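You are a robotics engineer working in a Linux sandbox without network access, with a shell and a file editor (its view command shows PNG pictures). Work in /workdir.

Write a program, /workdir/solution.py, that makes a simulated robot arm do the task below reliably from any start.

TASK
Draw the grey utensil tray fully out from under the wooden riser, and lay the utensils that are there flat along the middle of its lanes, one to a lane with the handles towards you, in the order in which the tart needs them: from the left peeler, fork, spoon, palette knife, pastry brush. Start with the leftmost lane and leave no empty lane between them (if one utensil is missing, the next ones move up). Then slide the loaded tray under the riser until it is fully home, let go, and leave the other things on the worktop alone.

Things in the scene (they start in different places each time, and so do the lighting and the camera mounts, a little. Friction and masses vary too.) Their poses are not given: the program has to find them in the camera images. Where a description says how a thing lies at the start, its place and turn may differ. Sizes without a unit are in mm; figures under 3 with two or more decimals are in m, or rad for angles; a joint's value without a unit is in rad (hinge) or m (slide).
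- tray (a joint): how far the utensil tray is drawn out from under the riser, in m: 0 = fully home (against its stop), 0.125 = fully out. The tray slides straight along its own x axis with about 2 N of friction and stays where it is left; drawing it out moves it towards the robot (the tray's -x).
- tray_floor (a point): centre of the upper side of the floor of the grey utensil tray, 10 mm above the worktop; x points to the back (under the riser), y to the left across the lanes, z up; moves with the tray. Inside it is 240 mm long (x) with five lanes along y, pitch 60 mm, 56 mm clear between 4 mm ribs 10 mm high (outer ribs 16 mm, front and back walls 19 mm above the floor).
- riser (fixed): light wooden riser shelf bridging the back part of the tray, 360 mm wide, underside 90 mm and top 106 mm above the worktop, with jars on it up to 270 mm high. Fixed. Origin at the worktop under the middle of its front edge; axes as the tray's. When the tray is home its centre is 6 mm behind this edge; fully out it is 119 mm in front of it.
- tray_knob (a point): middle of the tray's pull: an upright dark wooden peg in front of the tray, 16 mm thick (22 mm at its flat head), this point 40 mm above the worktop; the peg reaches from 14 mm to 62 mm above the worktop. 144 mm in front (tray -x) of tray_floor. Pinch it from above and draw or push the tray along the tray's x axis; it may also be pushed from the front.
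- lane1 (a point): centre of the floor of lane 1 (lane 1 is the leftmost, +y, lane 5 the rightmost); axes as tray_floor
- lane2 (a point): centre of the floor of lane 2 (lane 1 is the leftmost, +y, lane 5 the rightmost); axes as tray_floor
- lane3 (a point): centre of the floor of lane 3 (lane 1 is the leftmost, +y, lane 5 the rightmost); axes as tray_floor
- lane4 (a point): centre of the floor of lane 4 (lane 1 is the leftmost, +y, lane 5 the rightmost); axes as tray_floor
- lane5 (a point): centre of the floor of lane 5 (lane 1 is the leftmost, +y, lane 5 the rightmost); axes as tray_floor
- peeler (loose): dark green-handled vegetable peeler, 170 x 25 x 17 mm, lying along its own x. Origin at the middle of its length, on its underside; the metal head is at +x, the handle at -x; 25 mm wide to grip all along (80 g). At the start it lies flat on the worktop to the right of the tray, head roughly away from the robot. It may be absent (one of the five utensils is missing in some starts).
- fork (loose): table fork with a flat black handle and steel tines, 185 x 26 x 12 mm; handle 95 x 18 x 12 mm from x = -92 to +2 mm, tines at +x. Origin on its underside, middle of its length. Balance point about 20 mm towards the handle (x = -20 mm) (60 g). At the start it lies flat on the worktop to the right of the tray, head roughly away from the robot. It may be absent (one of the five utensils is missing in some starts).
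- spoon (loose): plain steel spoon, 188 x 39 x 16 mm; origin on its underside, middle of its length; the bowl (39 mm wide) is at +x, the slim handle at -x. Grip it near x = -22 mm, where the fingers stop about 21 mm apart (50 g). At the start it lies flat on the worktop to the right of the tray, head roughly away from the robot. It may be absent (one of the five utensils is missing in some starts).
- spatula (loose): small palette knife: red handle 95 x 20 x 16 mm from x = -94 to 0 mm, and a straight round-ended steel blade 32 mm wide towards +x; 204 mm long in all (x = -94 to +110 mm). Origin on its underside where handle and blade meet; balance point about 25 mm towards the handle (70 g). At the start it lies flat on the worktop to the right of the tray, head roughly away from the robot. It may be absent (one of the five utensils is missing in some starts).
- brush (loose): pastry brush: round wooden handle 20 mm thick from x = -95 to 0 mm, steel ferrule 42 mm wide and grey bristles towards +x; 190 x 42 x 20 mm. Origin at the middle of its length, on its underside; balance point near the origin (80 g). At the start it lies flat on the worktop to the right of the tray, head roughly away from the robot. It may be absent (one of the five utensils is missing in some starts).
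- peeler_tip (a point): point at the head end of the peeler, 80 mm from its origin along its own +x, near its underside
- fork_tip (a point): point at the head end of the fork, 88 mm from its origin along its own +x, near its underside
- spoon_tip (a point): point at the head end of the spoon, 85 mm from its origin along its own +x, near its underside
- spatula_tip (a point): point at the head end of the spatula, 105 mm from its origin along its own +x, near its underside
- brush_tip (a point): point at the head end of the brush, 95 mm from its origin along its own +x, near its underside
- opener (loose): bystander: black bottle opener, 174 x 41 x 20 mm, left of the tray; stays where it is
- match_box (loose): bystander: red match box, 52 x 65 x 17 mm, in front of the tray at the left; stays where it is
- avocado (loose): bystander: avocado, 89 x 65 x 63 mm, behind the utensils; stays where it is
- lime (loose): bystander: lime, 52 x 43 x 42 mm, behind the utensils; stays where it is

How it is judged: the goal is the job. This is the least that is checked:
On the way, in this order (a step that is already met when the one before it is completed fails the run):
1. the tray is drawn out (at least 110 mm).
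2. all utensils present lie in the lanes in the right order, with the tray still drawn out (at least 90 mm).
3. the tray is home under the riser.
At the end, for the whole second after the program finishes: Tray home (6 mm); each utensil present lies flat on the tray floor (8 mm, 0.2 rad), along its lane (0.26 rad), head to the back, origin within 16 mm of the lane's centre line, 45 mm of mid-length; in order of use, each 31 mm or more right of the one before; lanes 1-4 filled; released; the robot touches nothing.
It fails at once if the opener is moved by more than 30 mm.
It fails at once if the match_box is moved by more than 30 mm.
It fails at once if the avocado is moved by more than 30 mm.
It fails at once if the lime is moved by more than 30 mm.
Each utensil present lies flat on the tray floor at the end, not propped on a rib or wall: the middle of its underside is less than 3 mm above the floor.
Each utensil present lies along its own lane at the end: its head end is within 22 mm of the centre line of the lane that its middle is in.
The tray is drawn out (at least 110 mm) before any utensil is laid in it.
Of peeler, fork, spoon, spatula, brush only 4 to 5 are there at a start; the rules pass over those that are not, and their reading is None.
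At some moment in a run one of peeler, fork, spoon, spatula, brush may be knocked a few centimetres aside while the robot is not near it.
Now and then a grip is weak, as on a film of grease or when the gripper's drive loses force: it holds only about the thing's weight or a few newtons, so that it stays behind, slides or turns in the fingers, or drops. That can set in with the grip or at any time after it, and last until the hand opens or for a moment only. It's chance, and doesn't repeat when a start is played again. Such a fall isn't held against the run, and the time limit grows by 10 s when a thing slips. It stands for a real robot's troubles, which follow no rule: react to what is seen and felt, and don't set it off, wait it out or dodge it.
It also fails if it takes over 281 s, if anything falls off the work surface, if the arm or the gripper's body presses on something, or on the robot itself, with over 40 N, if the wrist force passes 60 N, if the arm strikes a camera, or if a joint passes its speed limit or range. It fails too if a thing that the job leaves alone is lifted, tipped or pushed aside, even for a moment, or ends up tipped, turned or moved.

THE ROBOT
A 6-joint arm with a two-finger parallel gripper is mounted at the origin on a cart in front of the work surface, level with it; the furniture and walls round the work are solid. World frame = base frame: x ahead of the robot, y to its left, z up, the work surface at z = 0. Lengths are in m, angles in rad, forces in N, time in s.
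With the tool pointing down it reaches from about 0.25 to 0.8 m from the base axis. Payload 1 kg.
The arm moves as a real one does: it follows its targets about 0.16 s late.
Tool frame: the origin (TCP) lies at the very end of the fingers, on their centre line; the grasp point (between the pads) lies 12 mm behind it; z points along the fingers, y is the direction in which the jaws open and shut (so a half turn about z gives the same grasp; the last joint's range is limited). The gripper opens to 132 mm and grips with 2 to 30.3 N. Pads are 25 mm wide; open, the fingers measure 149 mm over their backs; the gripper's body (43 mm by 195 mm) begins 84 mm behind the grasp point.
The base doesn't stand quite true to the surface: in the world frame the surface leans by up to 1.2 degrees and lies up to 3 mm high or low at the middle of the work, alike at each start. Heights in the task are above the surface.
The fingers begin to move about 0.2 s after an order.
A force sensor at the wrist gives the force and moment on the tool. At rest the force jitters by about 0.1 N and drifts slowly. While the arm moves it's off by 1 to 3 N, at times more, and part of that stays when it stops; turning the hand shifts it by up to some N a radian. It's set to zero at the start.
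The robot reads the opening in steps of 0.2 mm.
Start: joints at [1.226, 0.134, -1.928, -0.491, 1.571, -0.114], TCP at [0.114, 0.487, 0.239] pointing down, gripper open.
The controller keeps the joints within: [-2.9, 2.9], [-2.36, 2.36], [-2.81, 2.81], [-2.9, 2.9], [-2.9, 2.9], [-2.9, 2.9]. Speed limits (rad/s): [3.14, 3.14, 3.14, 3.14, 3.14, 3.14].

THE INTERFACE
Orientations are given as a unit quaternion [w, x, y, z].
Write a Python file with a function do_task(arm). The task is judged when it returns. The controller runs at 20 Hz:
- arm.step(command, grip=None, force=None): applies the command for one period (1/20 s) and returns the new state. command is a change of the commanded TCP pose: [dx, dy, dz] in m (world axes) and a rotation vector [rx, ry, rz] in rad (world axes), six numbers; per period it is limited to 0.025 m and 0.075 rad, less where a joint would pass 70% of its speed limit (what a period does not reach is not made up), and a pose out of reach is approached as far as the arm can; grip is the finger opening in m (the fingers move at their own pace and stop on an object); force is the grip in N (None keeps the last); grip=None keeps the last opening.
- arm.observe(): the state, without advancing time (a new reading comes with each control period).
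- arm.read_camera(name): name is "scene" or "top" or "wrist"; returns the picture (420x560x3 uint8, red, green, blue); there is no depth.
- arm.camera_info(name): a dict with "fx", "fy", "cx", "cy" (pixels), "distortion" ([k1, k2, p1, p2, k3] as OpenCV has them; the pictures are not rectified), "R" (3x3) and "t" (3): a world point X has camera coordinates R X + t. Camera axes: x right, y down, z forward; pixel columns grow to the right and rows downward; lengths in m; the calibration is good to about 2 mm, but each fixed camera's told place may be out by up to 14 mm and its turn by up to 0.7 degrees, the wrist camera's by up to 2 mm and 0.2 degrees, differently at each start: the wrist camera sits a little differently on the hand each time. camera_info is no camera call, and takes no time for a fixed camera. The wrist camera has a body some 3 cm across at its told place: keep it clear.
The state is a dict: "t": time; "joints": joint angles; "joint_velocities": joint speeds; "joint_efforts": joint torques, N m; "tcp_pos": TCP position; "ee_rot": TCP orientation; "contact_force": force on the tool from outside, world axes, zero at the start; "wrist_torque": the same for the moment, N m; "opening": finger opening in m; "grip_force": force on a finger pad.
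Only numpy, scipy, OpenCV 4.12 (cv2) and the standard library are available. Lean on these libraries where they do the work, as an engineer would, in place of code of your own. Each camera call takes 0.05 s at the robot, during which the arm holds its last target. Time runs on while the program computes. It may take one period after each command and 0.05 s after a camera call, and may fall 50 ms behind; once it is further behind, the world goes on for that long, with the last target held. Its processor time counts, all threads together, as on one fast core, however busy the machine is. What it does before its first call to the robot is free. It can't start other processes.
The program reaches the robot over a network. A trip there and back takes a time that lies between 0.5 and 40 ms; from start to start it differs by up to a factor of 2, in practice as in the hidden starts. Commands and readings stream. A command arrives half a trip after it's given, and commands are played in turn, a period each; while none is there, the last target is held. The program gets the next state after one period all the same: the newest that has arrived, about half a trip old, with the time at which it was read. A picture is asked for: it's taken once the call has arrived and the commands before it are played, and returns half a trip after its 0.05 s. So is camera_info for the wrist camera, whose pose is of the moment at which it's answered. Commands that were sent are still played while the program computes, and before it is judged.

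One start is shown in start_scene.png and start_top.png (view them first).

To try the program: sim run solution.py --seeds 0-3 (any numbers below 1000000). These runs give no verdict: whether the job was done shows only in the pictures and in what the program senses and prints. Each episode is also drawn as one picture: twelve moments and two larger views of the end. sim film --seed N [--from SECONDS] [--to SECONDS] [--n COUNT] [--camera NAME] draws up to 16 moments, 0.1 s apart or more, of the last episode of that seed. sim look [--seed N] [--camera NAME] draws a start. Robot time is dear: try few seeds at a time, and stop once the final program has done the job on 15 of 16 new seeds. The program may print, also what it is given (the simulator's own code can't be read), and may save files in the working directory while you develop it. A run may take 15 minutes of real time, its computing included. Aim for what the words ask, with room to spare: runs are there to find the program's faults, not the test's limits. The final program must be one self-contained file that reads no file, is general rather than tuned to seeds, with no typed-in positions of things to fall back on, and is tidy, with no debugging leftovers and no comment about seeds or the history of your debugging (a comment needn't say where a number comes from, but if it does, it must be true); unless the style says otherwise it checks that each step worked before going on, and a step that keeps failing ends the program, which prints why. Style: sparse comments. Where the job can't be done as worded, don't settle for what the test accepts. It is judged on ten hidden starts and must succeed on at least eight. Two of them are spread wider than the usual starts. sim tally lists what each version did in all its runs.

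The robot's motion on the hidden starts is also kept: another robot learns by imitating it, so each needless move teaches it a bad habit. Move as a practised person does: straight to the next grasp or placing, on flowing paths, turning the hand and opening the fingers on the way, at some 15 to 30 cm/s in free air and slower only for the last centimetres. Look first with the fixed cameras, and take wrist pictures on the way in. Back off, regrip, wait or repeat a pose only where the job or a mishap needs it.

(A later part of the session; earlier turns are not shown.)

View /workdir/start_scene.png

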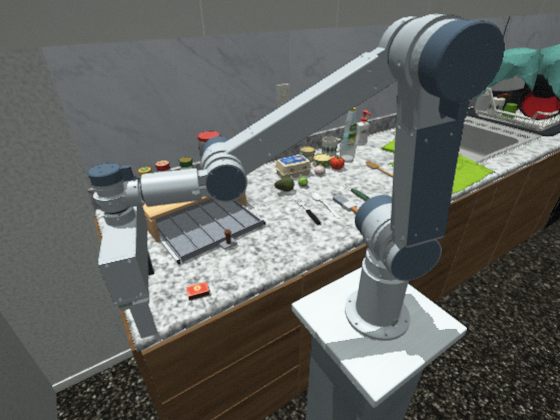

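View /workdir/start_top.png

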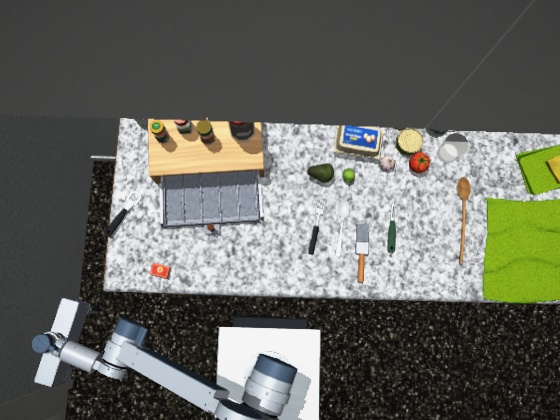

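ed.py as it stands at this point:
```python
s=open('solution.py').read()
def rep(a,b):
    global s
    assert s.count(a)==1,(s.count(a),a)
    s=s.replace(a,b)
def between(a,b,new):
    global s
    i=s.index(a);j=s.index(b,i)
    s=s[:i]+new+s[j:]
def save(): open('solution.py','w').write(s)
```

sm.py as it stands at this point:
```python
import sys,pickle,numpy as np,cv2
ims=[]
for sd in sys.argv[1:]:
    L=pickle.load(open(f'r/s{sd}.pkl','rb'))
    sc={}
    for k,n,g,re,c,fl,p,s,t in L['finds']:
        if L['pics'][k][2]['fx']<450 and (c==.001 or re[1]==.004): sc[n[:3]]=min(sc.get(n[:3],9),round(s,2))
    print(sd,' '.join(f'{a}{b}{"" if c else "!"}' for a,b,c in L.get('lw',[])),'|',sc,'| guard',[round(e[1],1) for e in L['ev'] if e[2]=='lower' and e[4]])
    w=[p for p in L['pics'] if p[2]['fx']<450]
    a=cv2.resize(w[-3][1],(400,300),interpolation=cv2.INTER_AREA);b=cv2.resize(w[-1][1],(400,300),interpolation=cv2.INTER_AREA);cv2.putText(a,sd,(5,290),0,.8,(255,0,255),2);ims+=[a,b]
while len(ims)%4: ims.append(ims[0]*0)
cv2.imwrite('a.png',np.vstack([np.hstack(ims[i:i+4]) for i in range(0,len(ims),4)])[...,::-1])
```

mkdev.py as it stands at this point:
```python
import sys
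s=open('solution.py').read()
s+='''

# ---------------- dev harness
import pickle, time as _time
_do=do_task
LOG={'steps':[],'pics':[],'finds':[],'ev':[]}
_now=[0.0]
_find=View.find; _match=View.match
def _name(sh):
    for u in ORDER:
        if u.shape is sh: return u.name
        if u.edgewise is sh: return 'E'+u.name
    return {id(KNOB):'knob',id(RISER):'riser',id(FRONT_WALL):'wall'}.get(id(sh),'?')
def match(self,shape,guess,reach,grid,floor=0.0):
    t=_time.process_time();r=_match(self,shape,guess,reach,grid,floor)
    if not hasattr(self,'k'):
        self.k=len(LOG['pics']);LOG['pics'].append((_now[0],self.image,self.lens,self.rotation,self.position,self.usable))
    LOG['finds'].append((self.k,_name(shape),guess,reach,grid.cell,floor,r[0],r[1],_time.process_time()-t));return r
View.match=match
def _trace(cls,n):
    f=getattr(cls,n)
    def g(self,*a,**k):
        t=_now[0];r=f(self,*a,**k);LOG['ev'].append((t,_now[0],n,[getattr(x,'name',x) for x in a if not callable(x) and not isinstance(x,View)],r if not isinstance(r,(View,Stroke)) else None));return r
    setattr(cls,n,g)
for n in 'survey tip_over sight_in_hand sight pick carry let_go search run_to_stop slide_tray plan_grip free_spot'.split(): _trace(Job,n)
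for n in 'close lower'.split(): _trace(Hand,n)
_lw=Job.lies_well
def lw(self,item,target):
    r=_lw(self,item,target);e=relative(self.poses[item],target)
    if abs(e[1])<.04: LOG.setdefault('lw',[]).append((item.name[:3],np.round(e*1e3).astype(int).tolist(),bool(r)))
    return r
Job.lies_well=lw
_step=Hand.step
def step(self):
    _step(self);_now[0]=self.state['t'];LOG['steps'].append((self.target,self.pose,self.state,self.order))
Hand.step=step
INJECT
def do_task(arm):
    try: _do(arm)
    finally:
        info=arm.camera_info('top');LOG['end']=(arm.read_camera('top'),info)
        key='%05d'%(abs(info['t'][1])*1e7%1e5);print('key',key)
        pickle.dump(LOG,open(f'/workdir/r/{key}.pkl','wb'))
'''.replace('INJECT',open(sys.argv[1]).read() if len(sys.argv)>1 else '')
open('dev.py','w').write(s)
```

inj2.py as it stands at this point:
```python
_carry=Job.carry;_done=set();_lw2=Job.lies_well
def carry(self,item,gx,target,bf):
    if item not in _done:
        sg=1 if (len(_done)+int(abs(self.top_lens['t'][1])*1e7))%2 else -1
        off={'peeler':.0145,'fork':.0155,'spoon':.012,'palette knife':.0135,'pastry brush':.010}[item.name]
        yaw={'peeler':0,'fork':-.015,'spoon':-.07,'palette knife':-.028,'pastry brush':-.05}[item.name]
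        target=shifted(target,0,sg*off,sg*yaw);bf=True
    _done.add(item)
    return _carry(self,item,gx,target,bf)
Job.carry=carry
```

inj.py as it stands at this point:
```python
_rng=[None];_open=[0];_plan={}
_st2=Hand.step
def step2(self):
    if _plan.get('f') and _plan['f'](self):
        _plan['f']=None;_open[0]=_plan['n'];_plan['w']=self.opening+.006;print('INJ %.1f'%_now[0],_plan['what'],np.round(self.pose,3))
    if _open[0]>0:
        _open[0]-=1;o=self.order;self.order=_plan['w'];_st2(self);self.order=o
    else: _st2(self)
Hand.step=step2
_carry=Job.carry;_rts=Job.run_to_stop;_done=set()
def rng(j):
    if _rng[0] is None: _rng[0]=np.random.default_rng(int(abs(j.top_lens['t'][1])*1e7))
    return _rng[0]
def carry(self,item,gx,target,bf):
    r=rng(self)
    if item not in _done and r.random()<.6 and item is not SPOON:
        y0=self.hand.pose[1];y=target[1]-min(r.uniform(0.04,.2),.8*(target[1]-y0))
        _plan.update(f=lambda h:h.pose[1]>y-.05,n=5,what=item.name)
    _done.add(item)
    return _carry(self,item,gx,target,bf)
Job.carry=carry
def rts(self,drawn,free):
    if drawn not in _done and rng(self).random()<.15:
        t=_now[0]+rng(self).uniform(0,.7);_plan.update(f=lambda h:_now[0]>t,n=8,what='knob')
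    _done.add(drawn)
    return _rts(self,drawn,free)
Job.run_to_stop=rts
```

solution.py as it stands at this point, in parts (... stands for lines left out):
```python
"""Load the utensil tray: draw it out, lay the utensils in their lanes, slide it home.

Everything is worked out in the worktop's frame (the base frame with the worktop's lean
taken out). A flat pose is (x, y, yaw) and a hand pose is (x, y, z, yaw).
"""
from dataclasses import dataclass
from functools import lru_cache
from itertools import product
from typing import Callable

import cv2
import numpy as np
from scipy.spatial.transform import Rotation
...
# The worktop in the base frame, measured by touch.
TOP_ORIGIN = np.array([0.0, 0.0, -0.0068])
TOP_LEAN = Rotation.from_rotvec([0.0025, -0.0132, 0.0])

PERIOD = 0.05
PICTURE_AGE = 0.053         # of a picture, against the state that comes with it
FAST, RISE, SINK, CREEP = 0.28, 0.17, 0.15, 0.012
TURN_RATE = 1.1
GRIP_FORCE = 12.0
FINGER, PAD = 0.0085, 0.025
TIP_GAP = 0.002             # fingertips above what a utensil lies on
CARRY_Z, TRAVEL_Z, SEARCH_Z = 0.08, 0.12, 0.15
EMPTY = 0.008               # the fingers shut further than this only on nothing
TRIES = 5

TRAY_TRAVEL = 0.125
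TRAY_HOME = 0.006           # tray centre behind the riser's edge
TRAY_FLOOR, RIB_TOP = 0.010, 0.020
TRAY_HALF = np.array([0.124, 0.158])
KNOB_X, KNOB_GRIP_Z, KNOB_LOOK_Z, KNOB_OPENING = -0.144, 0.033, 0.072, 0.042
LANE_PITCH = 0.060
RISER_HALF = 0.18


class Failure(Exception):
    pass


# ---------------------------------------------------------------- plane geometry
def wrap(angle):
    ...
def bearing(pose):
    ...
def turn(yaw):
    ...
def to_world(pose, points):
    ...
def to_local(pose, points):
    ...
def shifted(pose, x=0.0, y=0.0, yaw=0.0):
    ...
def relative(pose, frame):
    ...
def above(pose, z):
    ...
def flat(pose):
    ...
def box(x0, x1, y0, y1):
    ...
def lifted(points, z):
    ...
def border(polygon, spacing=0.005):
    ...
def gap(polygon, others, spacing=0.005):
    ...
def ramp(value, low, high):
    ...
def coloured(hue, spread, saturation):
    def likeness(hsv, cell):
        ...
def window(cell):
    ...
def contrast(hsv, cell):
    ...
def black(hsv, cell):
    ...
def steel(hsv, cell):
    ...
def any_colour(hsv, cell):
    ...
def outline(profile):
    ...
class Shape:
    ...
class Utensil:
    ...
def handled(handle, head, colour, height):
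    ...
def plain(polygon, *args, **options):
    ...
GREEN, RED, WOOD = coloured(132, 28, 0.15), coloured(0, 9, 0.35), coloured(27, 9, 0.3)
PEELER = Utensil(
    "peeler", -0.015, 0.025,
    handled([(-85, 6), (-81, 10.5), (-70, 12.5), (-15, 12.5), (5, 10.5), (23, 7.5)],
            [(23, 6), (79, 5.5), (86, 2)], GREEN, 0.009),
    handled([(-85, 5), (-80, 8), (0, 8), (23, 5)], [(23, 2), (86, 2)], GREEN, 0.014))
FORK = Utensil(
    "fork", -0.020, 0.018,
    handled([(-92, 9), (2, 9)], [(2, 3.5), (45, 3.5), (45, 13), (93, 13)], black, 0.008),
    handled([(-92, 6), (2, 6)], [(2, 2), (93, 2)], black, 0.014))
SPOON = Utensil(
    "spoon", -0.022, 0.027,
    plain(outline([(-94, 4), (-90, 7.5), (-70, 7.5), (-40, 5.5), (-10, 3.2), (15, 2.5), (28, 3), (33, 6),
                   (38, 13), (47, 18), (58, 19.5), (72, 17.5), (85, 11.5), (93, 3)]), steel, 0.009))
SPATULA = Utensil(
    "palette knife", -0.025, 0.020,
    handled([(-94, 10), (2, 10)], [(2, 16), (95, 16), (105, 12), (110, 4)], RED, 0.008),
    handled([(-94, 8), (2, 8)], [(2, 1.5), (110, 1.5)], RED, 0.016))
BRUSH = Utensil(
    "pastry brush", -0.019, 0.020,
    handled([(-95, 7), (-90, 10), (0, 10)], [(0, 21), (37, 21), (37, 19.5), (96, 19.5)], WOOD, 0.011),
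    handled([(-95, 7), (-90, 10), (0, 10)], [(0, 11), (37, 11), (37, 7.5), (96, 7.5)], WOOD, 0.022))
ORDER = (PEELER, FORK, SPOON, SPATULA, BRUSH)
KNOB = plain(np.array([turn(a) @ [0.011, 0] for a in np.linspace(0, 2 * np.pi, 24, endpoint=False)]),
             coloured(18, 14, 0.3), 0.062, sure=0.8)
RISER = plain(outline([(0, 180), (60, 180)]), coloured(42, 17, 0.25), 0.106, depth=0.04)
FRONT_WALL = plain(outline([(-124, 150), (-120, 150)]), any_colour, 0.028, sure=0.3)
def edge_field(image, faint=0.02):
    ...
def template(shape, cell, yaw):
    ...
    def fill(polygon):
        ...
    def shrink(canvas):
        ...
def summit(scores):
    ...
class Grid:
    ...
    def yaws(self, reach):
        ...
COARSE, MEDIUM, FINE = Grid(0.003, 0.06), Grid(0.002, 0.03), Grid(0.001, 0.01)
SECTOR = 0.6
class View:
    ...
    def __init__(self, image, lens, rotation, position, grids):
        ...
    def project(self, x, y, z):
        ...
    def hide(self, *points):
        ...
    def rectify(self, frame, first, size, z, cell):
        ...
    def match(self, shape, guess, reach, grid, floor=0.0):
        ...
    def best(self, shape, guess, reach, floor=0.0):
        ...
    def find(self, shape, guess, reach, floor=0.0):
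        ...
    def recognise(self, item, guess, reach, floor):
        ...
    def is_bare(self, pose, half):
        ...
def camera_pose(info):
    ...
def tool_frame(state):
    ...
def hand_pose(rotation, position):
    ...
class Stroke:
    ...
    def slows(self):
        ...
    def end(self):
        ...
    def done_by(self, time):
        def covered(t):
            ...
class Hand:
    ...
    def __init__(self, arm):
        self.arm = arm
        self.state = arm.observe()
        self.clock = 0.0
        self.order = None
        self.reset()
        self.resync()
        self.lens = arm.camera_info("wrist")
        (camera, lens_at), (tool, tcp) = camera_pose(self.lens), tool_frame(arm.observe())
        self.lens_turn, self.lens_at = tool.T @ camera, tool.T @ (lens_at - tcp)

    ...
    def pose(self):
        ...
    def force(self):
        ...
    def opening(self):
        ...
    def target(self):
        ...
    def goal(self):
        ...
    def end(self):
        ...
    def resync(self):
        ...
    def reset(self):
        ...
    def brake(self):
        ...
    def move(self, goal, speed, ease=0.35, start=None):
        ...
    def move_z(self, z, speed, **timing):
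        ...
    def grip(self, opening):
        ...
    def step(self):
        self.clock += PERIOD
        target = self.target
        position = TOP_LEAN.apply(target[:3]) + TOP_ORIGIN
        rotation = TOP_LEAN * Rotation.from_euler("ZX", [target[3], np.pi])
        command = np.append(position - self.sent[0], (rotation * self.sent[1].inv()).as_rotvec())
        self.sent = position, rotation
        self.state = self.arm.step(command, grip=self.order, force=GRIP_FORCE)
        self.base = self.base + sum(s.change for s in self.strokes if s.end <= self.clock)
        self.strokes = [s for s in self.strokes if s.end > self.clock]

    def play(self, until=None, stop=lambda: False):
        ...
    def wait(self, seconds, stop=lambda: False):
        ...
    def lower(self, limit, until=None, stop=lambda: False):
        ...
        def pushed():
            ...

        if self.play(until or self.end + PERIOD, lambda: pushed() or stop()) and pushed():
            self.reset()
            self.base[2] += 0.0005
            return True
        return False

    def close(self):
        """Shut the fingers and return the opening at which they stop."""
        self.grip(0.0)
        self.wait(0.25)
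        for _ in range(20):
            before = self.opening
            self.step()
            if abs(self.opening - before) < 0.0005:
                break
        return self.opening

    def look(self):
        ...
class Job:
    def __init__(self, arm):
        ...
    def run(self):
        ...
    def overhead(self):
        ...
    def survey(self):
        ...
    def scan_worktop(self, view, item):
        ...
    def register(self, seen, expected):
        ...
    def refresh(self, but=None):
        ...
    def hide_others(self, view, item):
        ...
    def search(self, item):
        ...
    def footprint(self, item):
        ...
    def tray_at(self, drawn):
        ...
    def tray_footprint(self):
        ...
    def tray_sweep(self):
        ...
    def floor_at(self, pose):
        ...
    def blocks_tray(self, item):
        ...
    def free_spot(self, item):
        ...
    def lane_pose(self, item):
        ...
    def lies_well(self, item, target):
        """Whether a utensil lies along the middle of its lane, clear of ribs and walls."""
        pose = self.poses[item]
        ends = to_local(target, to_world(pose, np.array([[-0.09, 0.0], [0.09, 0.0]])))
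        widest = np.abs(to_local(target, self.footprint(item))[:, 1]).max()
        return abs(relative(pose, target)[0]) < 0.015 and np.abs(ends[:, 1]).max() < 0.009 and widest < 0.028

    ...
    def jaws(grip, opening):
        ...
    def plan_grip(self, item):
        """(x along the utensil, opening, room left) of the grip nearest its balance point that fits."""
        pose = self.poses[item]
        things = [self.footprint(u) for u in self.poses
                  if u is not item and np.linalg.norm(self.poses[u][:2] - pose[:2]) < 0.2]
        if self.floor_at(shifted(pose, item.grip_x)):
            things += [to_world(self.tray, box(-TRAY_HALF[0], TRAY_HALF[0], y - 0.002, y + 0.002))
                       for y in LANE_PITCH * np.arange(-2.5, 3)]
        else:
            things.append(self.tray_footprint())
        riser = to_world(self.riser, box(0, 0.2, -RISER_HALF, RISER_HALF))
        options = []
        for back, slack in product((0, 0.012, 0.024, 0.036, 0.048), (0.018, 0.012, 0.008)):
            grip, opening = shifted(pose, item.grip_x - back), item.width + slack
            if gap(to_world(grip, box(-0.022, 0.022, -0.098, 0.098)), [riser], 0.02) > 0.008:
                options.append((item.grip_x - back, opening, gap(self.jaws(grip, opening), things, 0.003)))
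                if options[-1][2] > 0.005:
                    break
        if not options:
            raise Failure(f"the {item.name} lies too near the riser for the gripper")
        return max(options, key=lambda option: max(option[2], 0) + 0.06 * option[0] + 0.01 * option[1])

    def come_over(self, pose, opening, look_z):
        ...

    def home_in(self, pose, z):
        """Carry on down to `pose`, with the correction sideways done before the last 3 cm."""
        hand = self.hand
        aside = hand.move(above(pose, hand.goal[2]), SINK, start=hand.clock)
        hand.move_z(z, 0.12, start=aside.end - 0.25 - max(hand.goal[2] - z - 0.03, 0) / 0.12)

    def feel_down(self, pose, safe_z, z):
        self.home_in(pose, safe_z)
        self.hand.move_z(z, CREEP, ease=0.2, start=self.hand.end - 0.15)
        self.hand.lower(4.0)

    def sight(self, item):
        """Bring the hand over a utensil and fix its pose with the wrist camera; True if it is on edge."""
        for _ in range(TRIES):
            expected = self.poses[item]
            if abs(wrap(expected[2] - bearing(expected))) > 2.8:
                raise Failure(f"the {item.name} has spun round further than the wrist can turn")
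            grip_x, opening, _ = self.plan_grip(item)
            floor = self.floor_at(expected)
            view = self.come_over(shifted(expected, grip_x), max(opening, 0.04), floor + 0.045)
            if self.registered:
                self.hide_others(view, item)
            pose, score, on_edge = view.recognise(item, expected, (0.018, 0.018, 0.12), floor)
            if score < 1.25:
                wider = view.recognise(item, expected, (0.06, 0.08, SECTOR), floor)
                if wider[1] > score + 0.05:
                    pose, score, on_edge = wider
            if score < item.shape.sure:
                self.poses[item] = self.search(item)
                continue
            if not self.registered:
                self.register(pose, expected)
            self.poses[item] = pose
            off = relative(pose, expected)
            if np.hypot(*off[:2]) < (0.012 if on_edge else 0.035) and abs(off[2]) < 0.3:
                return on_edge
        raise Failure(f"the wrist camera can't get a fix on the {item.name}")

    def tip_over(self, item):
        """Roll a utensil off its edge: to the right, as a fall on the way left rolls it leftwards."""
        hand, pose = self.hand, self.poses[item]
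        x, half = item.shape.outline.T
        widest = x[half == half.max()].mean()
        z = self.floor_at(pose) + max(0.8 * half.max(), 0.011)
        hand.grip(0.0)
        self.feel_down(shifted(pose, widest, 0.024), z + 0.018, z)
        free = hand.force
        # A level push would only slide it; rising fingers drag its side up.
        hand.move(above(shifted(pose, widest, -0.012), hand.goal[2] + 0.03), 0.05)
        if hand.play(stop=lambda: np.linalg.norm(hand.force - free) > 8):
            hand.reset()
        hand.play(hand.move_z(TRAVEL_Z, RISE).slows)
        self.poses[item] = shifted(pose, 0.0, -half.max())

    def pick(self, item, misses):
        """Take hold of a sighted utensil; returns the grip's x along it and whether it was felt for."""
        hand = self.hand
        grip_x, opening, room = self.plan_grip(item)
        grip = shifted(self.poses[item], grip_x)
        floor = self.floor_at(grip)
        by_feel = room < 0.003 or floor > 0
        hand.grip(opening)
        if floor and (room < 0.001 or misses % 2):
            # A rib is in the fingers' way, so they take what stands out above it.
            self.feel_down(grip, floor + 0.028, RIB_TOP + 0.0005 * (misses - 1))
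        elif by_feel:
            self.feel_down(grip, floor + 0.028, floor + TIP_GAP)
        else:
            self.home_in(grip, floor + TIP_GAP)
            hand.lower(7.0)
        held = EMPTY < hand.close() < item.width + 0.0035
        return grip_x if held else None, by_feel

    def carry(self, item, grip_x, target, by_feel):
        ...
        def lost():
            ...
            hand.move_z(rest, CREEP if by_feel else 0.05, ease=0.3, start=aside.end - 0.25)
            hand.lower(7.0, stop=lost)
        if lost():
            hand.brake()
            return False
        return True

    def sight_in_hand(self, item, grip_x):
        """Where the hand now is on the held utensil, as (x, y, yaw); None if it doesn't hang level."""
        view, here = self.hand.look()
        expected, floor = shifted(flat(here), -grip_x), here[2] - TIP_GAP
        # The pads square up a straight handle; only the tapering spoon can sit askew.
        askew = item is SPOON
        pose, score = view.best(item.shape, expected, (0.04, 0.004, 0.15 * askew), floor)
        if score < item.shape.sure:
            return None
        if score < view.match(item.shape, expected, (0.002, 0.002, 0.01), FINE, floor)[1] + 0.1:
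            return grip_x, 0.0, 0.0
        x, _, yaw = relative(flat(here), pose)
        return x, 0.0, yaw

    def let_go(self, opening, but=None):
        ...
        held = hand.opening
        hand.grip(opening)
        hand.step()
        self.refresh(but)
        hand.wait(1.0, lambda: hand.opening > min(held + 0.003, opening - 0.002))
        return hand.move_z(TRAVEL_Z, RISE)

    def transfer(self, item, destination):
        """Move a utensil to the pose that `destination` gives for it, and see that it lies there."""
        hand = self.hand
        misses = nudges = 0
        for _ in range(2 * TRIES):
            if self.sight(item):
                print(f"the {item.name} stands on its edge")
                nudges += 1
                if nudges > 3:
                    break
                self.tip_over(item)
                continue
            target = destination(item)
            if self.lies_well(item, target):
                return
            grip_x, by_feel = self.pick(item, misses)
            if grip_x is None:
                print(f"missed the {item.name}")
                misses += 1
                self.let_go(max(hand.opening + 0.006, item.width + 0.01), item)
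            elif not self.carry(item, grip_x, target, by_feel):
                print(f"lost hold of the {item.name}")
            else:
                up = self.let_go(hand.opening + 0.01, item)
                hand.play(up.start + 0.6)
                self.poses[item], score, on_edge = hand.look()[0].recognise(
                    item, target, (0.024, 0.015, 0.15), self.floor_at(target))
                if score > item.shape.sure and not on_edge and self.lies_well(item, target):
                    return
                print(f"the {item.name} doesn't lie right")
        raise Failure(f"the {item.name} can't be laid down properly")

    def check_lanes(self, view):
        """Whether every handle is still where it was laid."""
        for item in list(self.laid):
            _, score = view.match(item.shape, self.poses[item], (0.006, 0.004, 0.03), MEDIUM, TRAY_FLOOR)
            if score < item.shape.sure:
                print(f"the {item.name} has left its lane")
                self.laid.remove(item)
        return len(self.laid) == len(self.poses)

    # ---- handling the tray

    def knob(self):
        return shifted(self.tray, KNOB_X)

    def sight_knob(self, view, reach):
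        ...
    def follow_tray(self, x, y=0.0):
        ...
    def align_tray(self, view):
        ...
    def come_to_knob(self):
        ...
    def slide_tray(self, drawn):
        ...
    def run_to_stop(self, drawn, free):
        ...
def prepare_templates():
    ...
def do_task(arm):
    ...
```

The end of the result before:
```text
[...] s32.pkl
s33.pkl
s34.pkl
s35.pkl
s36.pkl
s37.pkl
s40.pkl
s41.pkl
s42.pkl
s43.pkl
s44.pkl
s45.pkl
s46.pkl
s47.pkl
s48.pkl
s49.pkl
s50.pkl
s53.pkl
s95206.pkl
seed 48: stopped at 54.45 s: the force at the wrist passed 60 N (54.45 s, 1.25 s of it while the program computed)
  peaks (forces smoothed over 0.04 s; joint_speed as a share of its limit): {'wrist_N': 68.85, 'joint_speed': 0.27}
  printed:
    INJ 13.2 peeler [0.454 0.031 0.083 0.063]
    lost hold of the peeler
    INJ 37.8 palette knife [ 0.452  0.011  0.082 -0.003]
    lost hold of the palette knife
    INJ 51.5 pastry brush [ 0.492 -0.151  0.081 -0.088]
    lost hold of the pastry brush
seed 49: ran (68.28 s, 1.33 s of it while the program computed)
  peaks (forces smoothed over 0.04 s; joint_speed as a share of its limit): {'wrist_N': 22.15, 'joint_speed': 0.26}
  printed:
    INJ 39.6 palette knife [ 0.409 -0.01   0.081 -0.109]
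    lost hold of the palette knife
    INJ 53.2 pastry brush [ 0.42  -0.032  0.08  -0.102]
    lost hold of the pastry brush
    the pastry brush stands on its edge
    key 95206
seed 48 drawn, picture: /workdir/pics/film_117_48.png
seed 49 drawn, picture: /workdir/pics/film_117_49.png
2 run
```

```bash
cd /workdir; python3 - <<'E'
from ed import *
rep("TRAY_FLOOR, RIB_TOP = 0.010, 0.020\n","TRAY_FLOOR, RIB_TOP, OUTER_RIB_TOP = 0.010, 0.020, 0.026\n")
rep("CARRY_Z, TRAVEL_Z, SEARCH_Z = 0.08, 0.12, 0.15","FEEL_Z, CARRY_Z, TRAVEL_Z, SEARCH_Z = 0.04, 0.08, 0.12, 0.15")
rep("RISER_HALF = 0.18\n","INNER_HALF = 0.148\nRISER_HALF = 0.18\nRAILS = (-0.145, 0.1, -0.172, 0.172)    # in the riser's frame\n")
rep("things.append(self.tray_footprint())","things += [self.tray_footprint(), to_world(self.riser, box(*RAILS))]")
rep('''            if gap(to_world(grip, box(-0.022, 0.022, -0.098, 0.098)), [riser], 0.02) > 0.008:
                options.append((item.grip_x - back, opening, gap(self.jaws(grip, opening), things, 0.003)))
''','''            jaws, body = self.jaws(grip, opening), to_world(grip, box(-0.022, 0.022, -0.098, 0.098))
            if gap(body, [riser], 0.02) > 0.008 and gap(jaws, [to_world(self.knob(), KNOB.outline)]) > 0.005:
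                options.append((item.grip_x - back, opening, gap(jaws, things, 0.003)))
''')
rep("lies too near the riser for the gripper","lies too near the riser or the knob for the gripper")
rep('''            view = self.come_over(shifted(expected, grip_x), max(opening, 0.04), floor + 0.045)
''','''            grip = shifted(expected, grip_x)
            look_z = KNOB_LOOK_Z if np.linalg.norm((grip - self.knob())[:2]) < 0.06 else floor + 0.045
            view = self.come_over(grip, max(opening, 0.04), look_z)
''')
rep('''    def feel_down(self, pose, safe_z, z):
        self.home_in(pose, safe_z)
''','''    def feel_down(self, pose, z):
        """Creep down to `z`, or as far as nothing is in the way."""
        self.home_in(pose, FEEL_Z)
''')
rep("self.feel_down(shifted(pose, widest, 0.024), z + 0.018, z)","self.feel_down(shifted(pose, widest, 0.024), z)")
between('    def pick(','        held = EMPTY','''    def at_outer_rib(self, polygon):
        return np.abs(to_local(self.tray, polygon)[:, 1]).max() > INNER_HALF

    def is_cornered(self, item):
        """Whether a utensil lies in an outer lane with no room for a finger beside the tall rib."""
        grip_x, opening, _ = self.plan_grip(item)
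        grip = shifted(self.poses[item], grip_x)
        axis = to_world(self.poses[item], np.array([[-0.09, 0.0], [0.09, 0.0]]))
        lanes = np.round(to_local(self.tray, axis)[:, 1] / LANE_PITCH)
        in_lane = self.floor_at(grip) and lanes[0] == lanes[1] and not self.at_outer_rib(axis)
        return in_lane and self.at_outer_rib(self.jaws(grip, opening))

    def draw_clear(self, item):
        """Press lightly on a cornered utensil and draw it to the middle of the lane that it is in."""
        hand = self.hand
        spot = shifted(self.poses[item], item.grip_x)
        y = relative(spot, self.tray)[1]
        way = LANE_PITCH * round(y / LANE_PITCH) - y
        spot = shifted(spot, 0.0, 0.003 * np.sign(way))
        free = hand.force[2]

        def pressing():
            push = hand.force[2] - free
            hand.base[2] += np.clip(1.5e-5 * (push - 5), -1e-4, 3e-4)
            return push > 3

        hand.grip(0.0)
        self.feel_down(spot, TRAY_FLOOR + 0.008)
        hand.base[2] -= 0.001
        hand.wait(0.2)
        hand.wait(1.5, pressing)
        hand.move(above(shifted(spot, 0.0, way), hand.goal[2]), 0.025, ease=0.2)
        hand.play(hand.end + 0.2, lambda: pressing() and abs(hand.force[1]) > 15)
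        hand.brake()
        hand.play(hand.move_z(TRAVEL_Z, RISE).slows)
        self.poses[item] = shifted(self.poses[item], 0.0, way)

    def pick(self, item, misses):
        """Take hold of a sighted utensil; returns the grip's x along it and whether it was felt for."""
        hand = self.hand
        grip_x, opening, room = self.plan_grip(item)
        grip = shifted(self.poses[item], grip_x)
        floor = self.floor_at(grip)
        by_feel = room < 0.004 or floor > 0
        hand.grip(opening)
        if floor and (room < 0.001 or misses % 2):
            # A rib is in the fingers' way, so they take what stands out above it.
            rib = OUTER_RIB_TOP if self.at_outer_rib(self.jaws(grip, opening)) else RIB_TOP
            self.feel_down(grip, rib + 0.0005 * (misses - 1))
        elif by_feel:
            self.feel_down(grip, floor + TIP_GAP)
        else:
            self.home_in(grip, floor + TIP_GAP)
            hand.lower(7.0)
''')
rep('''            grip_x, by_feel = self.pick(item, misses)
''','''            if self.is_cornered(item):
                self.draw_clear(item)
                continue
            grip_x, by_feel = self.pick(item, misses)
''')
rep("widest < 0.028","widest < 0.0285")
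save()
E
cat > go.sh <<'E'
python3 mkdev.py $2; sim run dev.py --seeds $1 > run.log; grep -vE "drawn|key|printed" run.log | sed "s,peaks.*limit):,,"
awk '/^seed [0-9]+:/{s=$2;gsub(":","",s);system("rm -f r/s" s ".pkl")} /key/{system("mv r/" $2 ".pkl r/s" s ".pkl")}' run.log
E
sed -i "s/'survey tip_over/'survey draw_clear tip_over/" mkdev.py
bash go.sh 50 inj2.py; bash go.sh 48-49 inj.py; python3 sm.py 50 48 49; cp a.png b.png; python3 an.py 50 e | grep draw; python3 an.py 49 p 53 70
```

View /workdir/b.png

View /workdir/a.png

```text
seed 50: ran (92.33 s, 0.96 s of it while the program computed)
   {'wrist_N': 22.64, 'joint_speed': 0.24}
    the peeler doesn't lie right
    the fork doesn't lie right
    the spoon doesn't lie right
    the palette knife doesn't lie right
    the pastry brush doesn't lie right
1 run
seed 48: ran (65.24 s, 1.24 s of it while the program computed)
   {'wrist_N': 20.22, 'joint_speed': 0.27}
    INJ 13.2 peeler [0.454 0.031 0.083 0.059]
    lost hold of the peeler
    INJ 38.2 palette knife [ 0.452  0.011  0.082 -0.003]
    lost hold of the palette knife
    INJ 52.1 pastry brush [ 0.492 -0.151  0.081 -0.088]
    lost hold of the pastry brush
seed 49: ran (71.46 s, 1.38 s of it while the program computed)
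   {'wrist_N': 21.93, 'joint_speed': 0.26}
    INJ 39.5 palette knife [ 0.409 -0.01   0.081 -0.109]
    lost hold of the palette knife
    INJ 53.3 pastry brush [ 0.42  -0.032  0.08  -0.101]
    lost hold of the pastry brush
    the pastry brush stands on its edge
    the pastry brush stands on its edge
    the pastry brush stands on its edge
    the pastry brush stands on its edge
    stopped: the pastry brush can't be laid down properly
2 run
50 pee[0, 15, -2]! pee[1, 16, -3]! pee[1, 0, 1] for[3, -13, 45]! for[3, -13, 46]! for[0, 0, 1] spo[0, 11, -62]! spo[1, 11, -62]! spo[2, 0, -9] pal[-3, -12, 18]! pal[-1, -12, 12]! pal[-1, -1, 0] pas[-1, 8, -68]! pas[0, 9, -67]! pas[1, 1, -17] | {'kno': 1.51, 'wal': 0.84, 'pee': 1.52, 'for': 1.57, 'spo': 1.36, 'pal': 1.63, 'pas': 1.53} | guard [14.6, 17.9, 29.6, 37.1, 44.5, 52.1, 60.1, 67.6, 77.4, 81.4, 84.9]
48 pee[2, 1, 1] for[-1, 0, -3] pal[5, 10, -81]! pal[-1, 0, 3] pas[0, -1, -12] | {'kno': 1.47, 'wal': 0.87, 'pee': 0.38, 'Epe': 0.38, 'for': 1.7, 'pal': 0.36, 'Epa': 0.47, 'pas': 0.28} | guard [22.1, 47.0]
49 pee[-2, 0, 1] for[0, 0, -2] spo[1, 0, 5] pal[-2, 0, 3] | {'kno': 1.17, 'wal': 0.84, 'pee': 1.65, 'for': 1.39, 'Efo': 1.1, 'spo': 1.3, 'pal': 0.29, 'Epa': 0.4, 'pas': 0.92} | guard [48.3, 61.7]
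16.27-19.78 draw_clear peeler -> None
```

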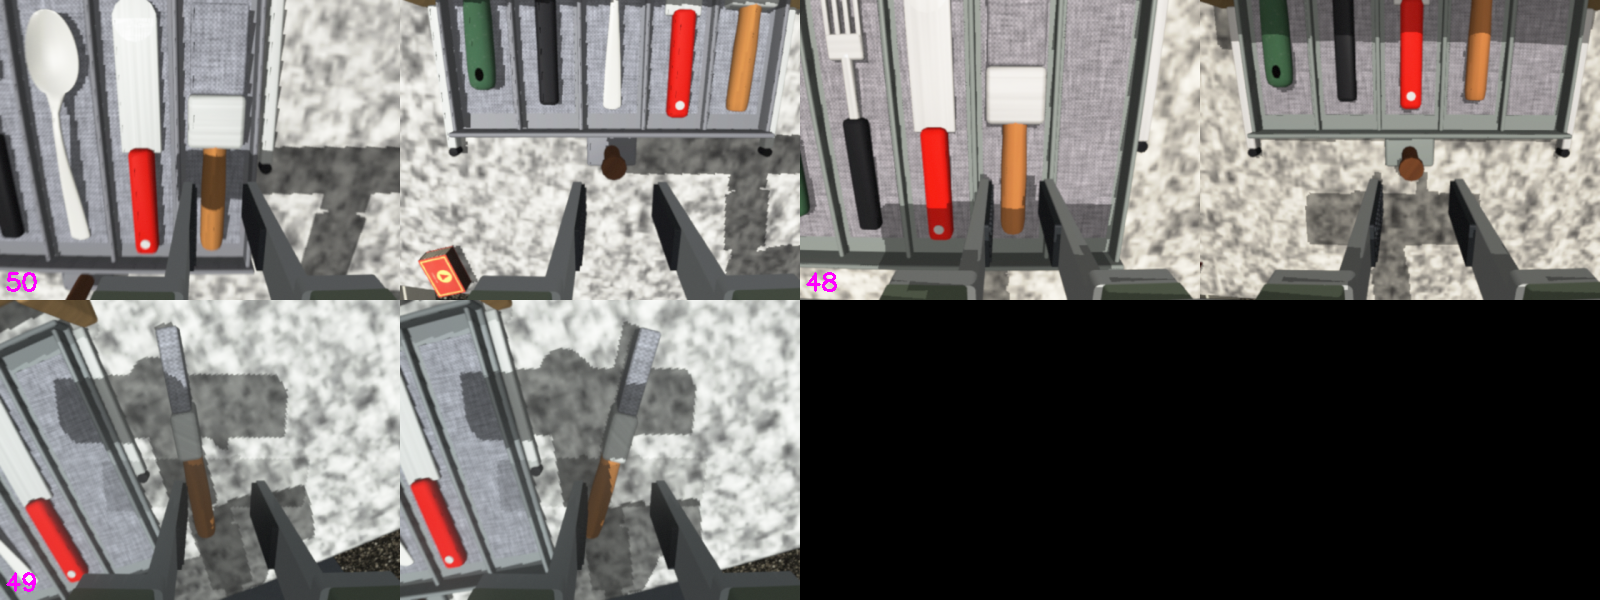

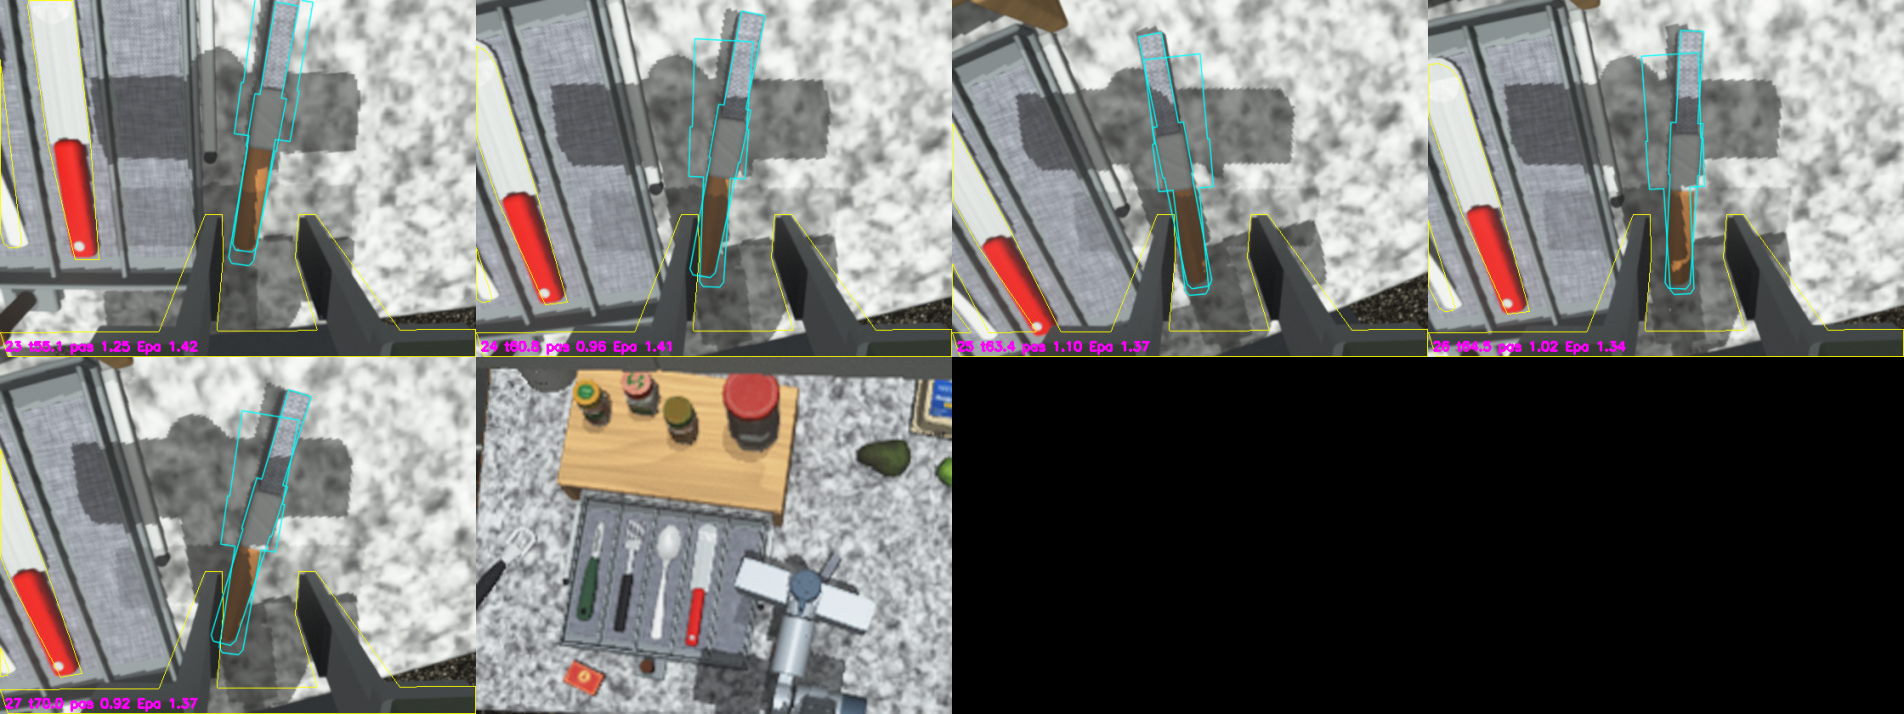

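```bash
cd /workdir; python3 - <<'E'
from ed import *
between('    def tip_over(','    def at_outer_rib','')
rep("TURN_RATE = 1.1\n","TURN_RATE = 1.1\nLEAN = 0.68                 # past the angle at which a utensil on its edge topples\n")
rep("        self.clock = 0.0\n","        self.clock = self.roll = 0.0\n")
rep('''[target[3], np.pi])''','''[target[3], np.pi + self.roll])''')
rep('''    def close(self):''','''    def lean(self, roll):
        """Roll the hand about its fingertips, its top to the right, while the strokes play on."""
        for self.roll in self.roll + (roll - self.roll) * np.sin(np.linspace(0, np.pi / 2, 18)) ** 2:
            self.step()

    def close(self):''')
rep("def pick(self, item, misses):","def pick(self, item, on_edge, misses):")
rep("        by_feel = room < 0.004 or floor > 0\n","        by_feel = room < 0.004 or floor > 0 or on_edge\n")
rep("self.feel_down(grip, floor + TIP_GAP)","self.feel_down(grip, floor + (0.007 if on_edge else TIP_GAP))")
between('    def carry(','    def sight_in_hand','''    def has_lost(self, item, grip_x):
        """Whether the hand is empty; until it is, this keeps the utensil's pose up to date."""
        hand = self.hand
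        if hand.opening < EMPTY:
            hand.brake()
            return True
        if hand.state["grip_force"] > 0.1:
            self.poses[item] = shifted(flat(hand.pose), -grip_x)
        return False

    def carry(self, item, grip_x, target, lost):
        """Take the held utensil to just above `target`; True if it touches down early."""
        hand = self.hand
        floor = self.floor_at(target)
        start = hand.move_z(CARRY_Z, RISE, ease=0.45).start + 0.33
        offset = relative(self.poses[item], self.tray)
        if floor and offset[0] > 0.003 and offset[1] < -TRAY_HALF[1]:
            # Keep the head clear of the riser's front corner.
            corner = shifted(self.tray, grip_x - 0.012, max(offset[1], -RISER_HALF - 0.07))
            start = hand.move(above(corner, CARRY_Z), FAST, ease=0.5, start=start).slows
        across = hand.move(above(shifted(target, grip_x), CARRY_Z), FAST, ease=0.5, start=start)
        down = hand.move_z(floor + 0.03, SINK, start=max(across.slows, start + 0.3) + 0.05)
        return not hand.play(down.start, lost) and hand.lower(7.0, down.slows + 0.15, lost)

    def set_down(self, item, grip_x, target, by_feel, lost):
        hand = self.hand
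        in_hand = self.sight_in_hand(item, grip_x)
        place = shifted(target, grip_x) if in_hand is None else shifted(target, *in_hand)
        aside = hand.move(above(place, hand.goal[2]), SINK, start=hand.clock)
        speed = CREEP if by_feel or in_hand is None else 0.05
        hand.move_z(self.floor_at(target) + TIP_GAP + 0.0005, speed, ease=0.3, start=aside.end - 0.25)
        hand.lower(7.0, stop=lost)

    def lay_over(self, item, grip_x, target):
        """Topple a utensil that is held on edge: to the right, as a fall on the way left rolls it left."""
        hand = self.hand
        spot = shifted(target, grip_x, 0.8 * item.shape.outline[:, 1].max())
        hand.move(above(spot, hand.goal[2]), SINK)
        hand.lean(LEAN)
        hand.wait(0.2)
        hand.move_z(self.floor_at(target) + 0.013, CREEP, ease=0.2)
        hand.lower(3.0)
        hand.grip(hand.opening + 0.008)
        hand.wait(0.4)
        out = hand.move(above(shifted(spot, 0.0, -0.06 * np.sin(LEAN)), hand.goal[2] + 0.06 * np.cos(LEAN)), 0.07)
        hand.play(out.slows)
        hand.move_z(TRAVEL_Z, RISE)
        hand.lean(0.0)
        self.poses[item] = target

''')
between('    def transfer(','    def check_lanes','''    def transfer(self, item, destination):
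        """Move a utensil to the pose that `destination` gives for it, and see that it lies there."""
        misses = 0
        for _ in range(2 * TRIES):
            on_edge = self.sight(item)
            target = destination(item)
            if not on_edge and self.lies_well(item, target):
                return
            if self.is_cornered(item) and not on_edge:
                self.draw_clear(item)
                continue
            grip_x, by_feel = self.pick(item, on_edge, misses)
            if grip_x is None:
                print(f"missed the {item.name}")
                misses += 1
                self.let_go(max(self.hand.opening + 0.006, item.width + 0.01), item)
            elif self.deliver(item, grip_x, target, by_feel, on_edge):
                return
        raise Failure(f"the {item.name} can't be laid down properly")

    def deliver(self, item, grip_x, target, by_feel, on_edge):
        """Carry the held utensil to `target` and let go; True if it is then seen to lie well."""
        hand, lost = self.hand, partial(self.has_lost, item, grip_x)
        by_feel |= self.carry(item, grip_x, target, lost)
        if on_edge and not lost():
            print(f"the {item.name} stood on its edge")
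            self.lay_over(item, grip_x, target)
            return False
        if not lost():
            self.set_down(item, grip_x, target, by_feel, lost)
        if lost():
            print(f"lost hold of the {item.name}")
            return False
        hand.play(self.let_go(hand.opening + 0.01, item).start + 0.6)
        pose, score, on_edge = hand.look()[0].recognise(item, target, (0.024, 0.015, 0.15), self.floor_at(target))
        self.poses[item] = pose
        if score > item.shape.sure and not on_edge and self.lies_well(item, target):
            return True
        print(f"the {item.name} doesn't lie right")
        return False

''')
rep("import lru_cache","import lru_cache, partial")
save()
for f in ('inj.py','inj2.py'):
    s=open(f).read().replace(';bf=True','')
    open(f,'w').write(s)
s=open('inj2.py').read().replace("Job.carry;","Job.deliver;").replace("Job.carry=","Job.deliver=").replace("target,bf):","target,bf,oe):").replace("target,bf)\n","target,True,oe)\n");open('inj2.py','w').write(s)
s=open('inj.py').read()
s=s.replace("r.random()<.6 and item is not SPOON","r.random()<.75 and item is not SPOON");open('inj3.py','w').write(s)
E
sed -i "s/tip_over/lay_over set_down/" mkdev.py
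bash go.sh 49 inj.py; bash go.sh 47 inj.py; python3 sm.py 49 47; python3 an.py 49 p 53 80; python3 an.py 49 e | tail -32
```

View /workdir/a.png

```text
seed 49: ran (79.68 s, 1.33 s of it while the program computed)
   {'wrist_N': 21.93, 'joint_speed': 0.38}
    INJ 39.7 palette knife [ 0.409 -0.01   0.081 -0.109]
    lost hold of the palette knife
    INJ 53.6 pastry brush [ 0.42  -0.032  0.08  -0.102]
    lost hold of the pastry brush
    the pastry brush stood on its edge
1 run
seed 47: ran (93.92 s, 1.32 s of it while the program computed)
   {'wrist_N': 22.71, 'joint_speed': 0.42}
    INJ 12.1 peeler [ 0.521  0.109  0.083 -0.057]
    lost hold of the peeler
    INJ 28.0 fork [ 0.51   0.051  0.083 -0.059]
    lost hold of the fork
    the fork stood on its edge
    INJ 56.6 palette knife [ 0.494  0.022  0.084 -0.069]
    lost hold of the palette knife
    lost hold of the palette knife
    INJ 77.8 pastry brush [ 0.425 -0.096  0.003  0.476]
    lost hold of the pastry brush
    INJ 87.1 knob [ 0.477  0.211  0.034 -0.098]
    the tray didn't reach its stop
1 run
49 pee[-2, 0, 1] for[0, 0, -2] spo[1, 0, 5] pal[-2, 0, 1] pas[-3, 7, -128]! pas[0, 0, -3] | {'kno': 1.14, 'wal': 0.84, 'pee': 1.64, 'for': 1.39, 'Efo': 1.09, 'spo': 1.17, 'pal': 0.26, 'Epa': 0.43, 'pas': 1.21} | guard [48.6, 68.5, 72.2]
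47 pee[1, 1, 2] for[-1, 4, -13] spo[-1, 0, 1] pal[-4, 0, -6] pas[-4, 0, -2] | {'kno': 1.47, 'wal': 0.82, 'pee': 0.3, 'Epe': 0.3, 'for': 1.03, 'Efo': 1.74, 'spo': 1.25, 'pal': 0.21, 'pas': 1.43} | guard [17.3, 21.1, 60.3]
46.53-48.60 lower 7.0 -> True
46.53-48.60 set_down palette knife -0.025 [ 0.4523  0.1513 -0.1042] True -> None
48.60-48.87 let_go 0.029762000000000004 palette knife -> None
49.47-51.18 sight pastry brush -> False
51.18-52.00 lower 7.0 -> False
51.18-52.40 pick pastry brush False 0 -> (-0.019, False)
52.00-52.40 close -> 0.018798
52.40-54.20 carry pastry brush -0.019 [ 0.4536  0.0908 -0.1042] -> False
53.70-54.20 lower 7.0 51.47744789274054 -> False
54.20-55.40 sight pastry brush -> True
55.40-58.68 lower 4.0 -> False
55.40-59.03 pick pastry brush True 0 -> (-0.043, True)
58.68-59.03 close -> 0.019762000000000002
59.03-60.23 carry pastry brush -0.043 [ 0.4536  0.0908 -0.1042] -> False
59.78-60.23 lower 7.0 57.41205236652709 -> False
60.23-65.13 lay_over pastry brush -0.043 [ 0.4536  0.0908 -0.1042] -> None
61.33-62.98 lower 3.0 -> False
65.13-65.98 sight pastry brush -> False
65.98-68.53 lower 4.0 -> True
65.98-68.92 pick pastry brush False 0 -> (-0.019, True)
68.53-68.92 close -> 0.018075
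68.92-70.08 carry pastry brush -0.019 [ 0.4536  0.0908 -0.1042] -> False
69.62-70.08 lower 7.0 67.08550504632879 -> False
70.08-70.08 sight_in_hand pastry brush -0.019 -> (-0.019, 0.0, 0.0)
70.08-72.19 lower 7.0 -> True
70.08-72.19 set_down pastry brush -0.019 [ 0.4536  0.0908 -0.1042] True -> None
72.19-72.49 let_go 0.028316 pastry brush -> None
74.42-75.19 lower 7.0 -> False
74.42-78.24 slide_tray 0.0 -> None
75.19-75.59 close -> 0.020485
75.59-76.94 run_to_stop 0.0 [-0.7663  0.3706  0.3119] -> True
76.94-77.24 let_go 0.042 -> None
```

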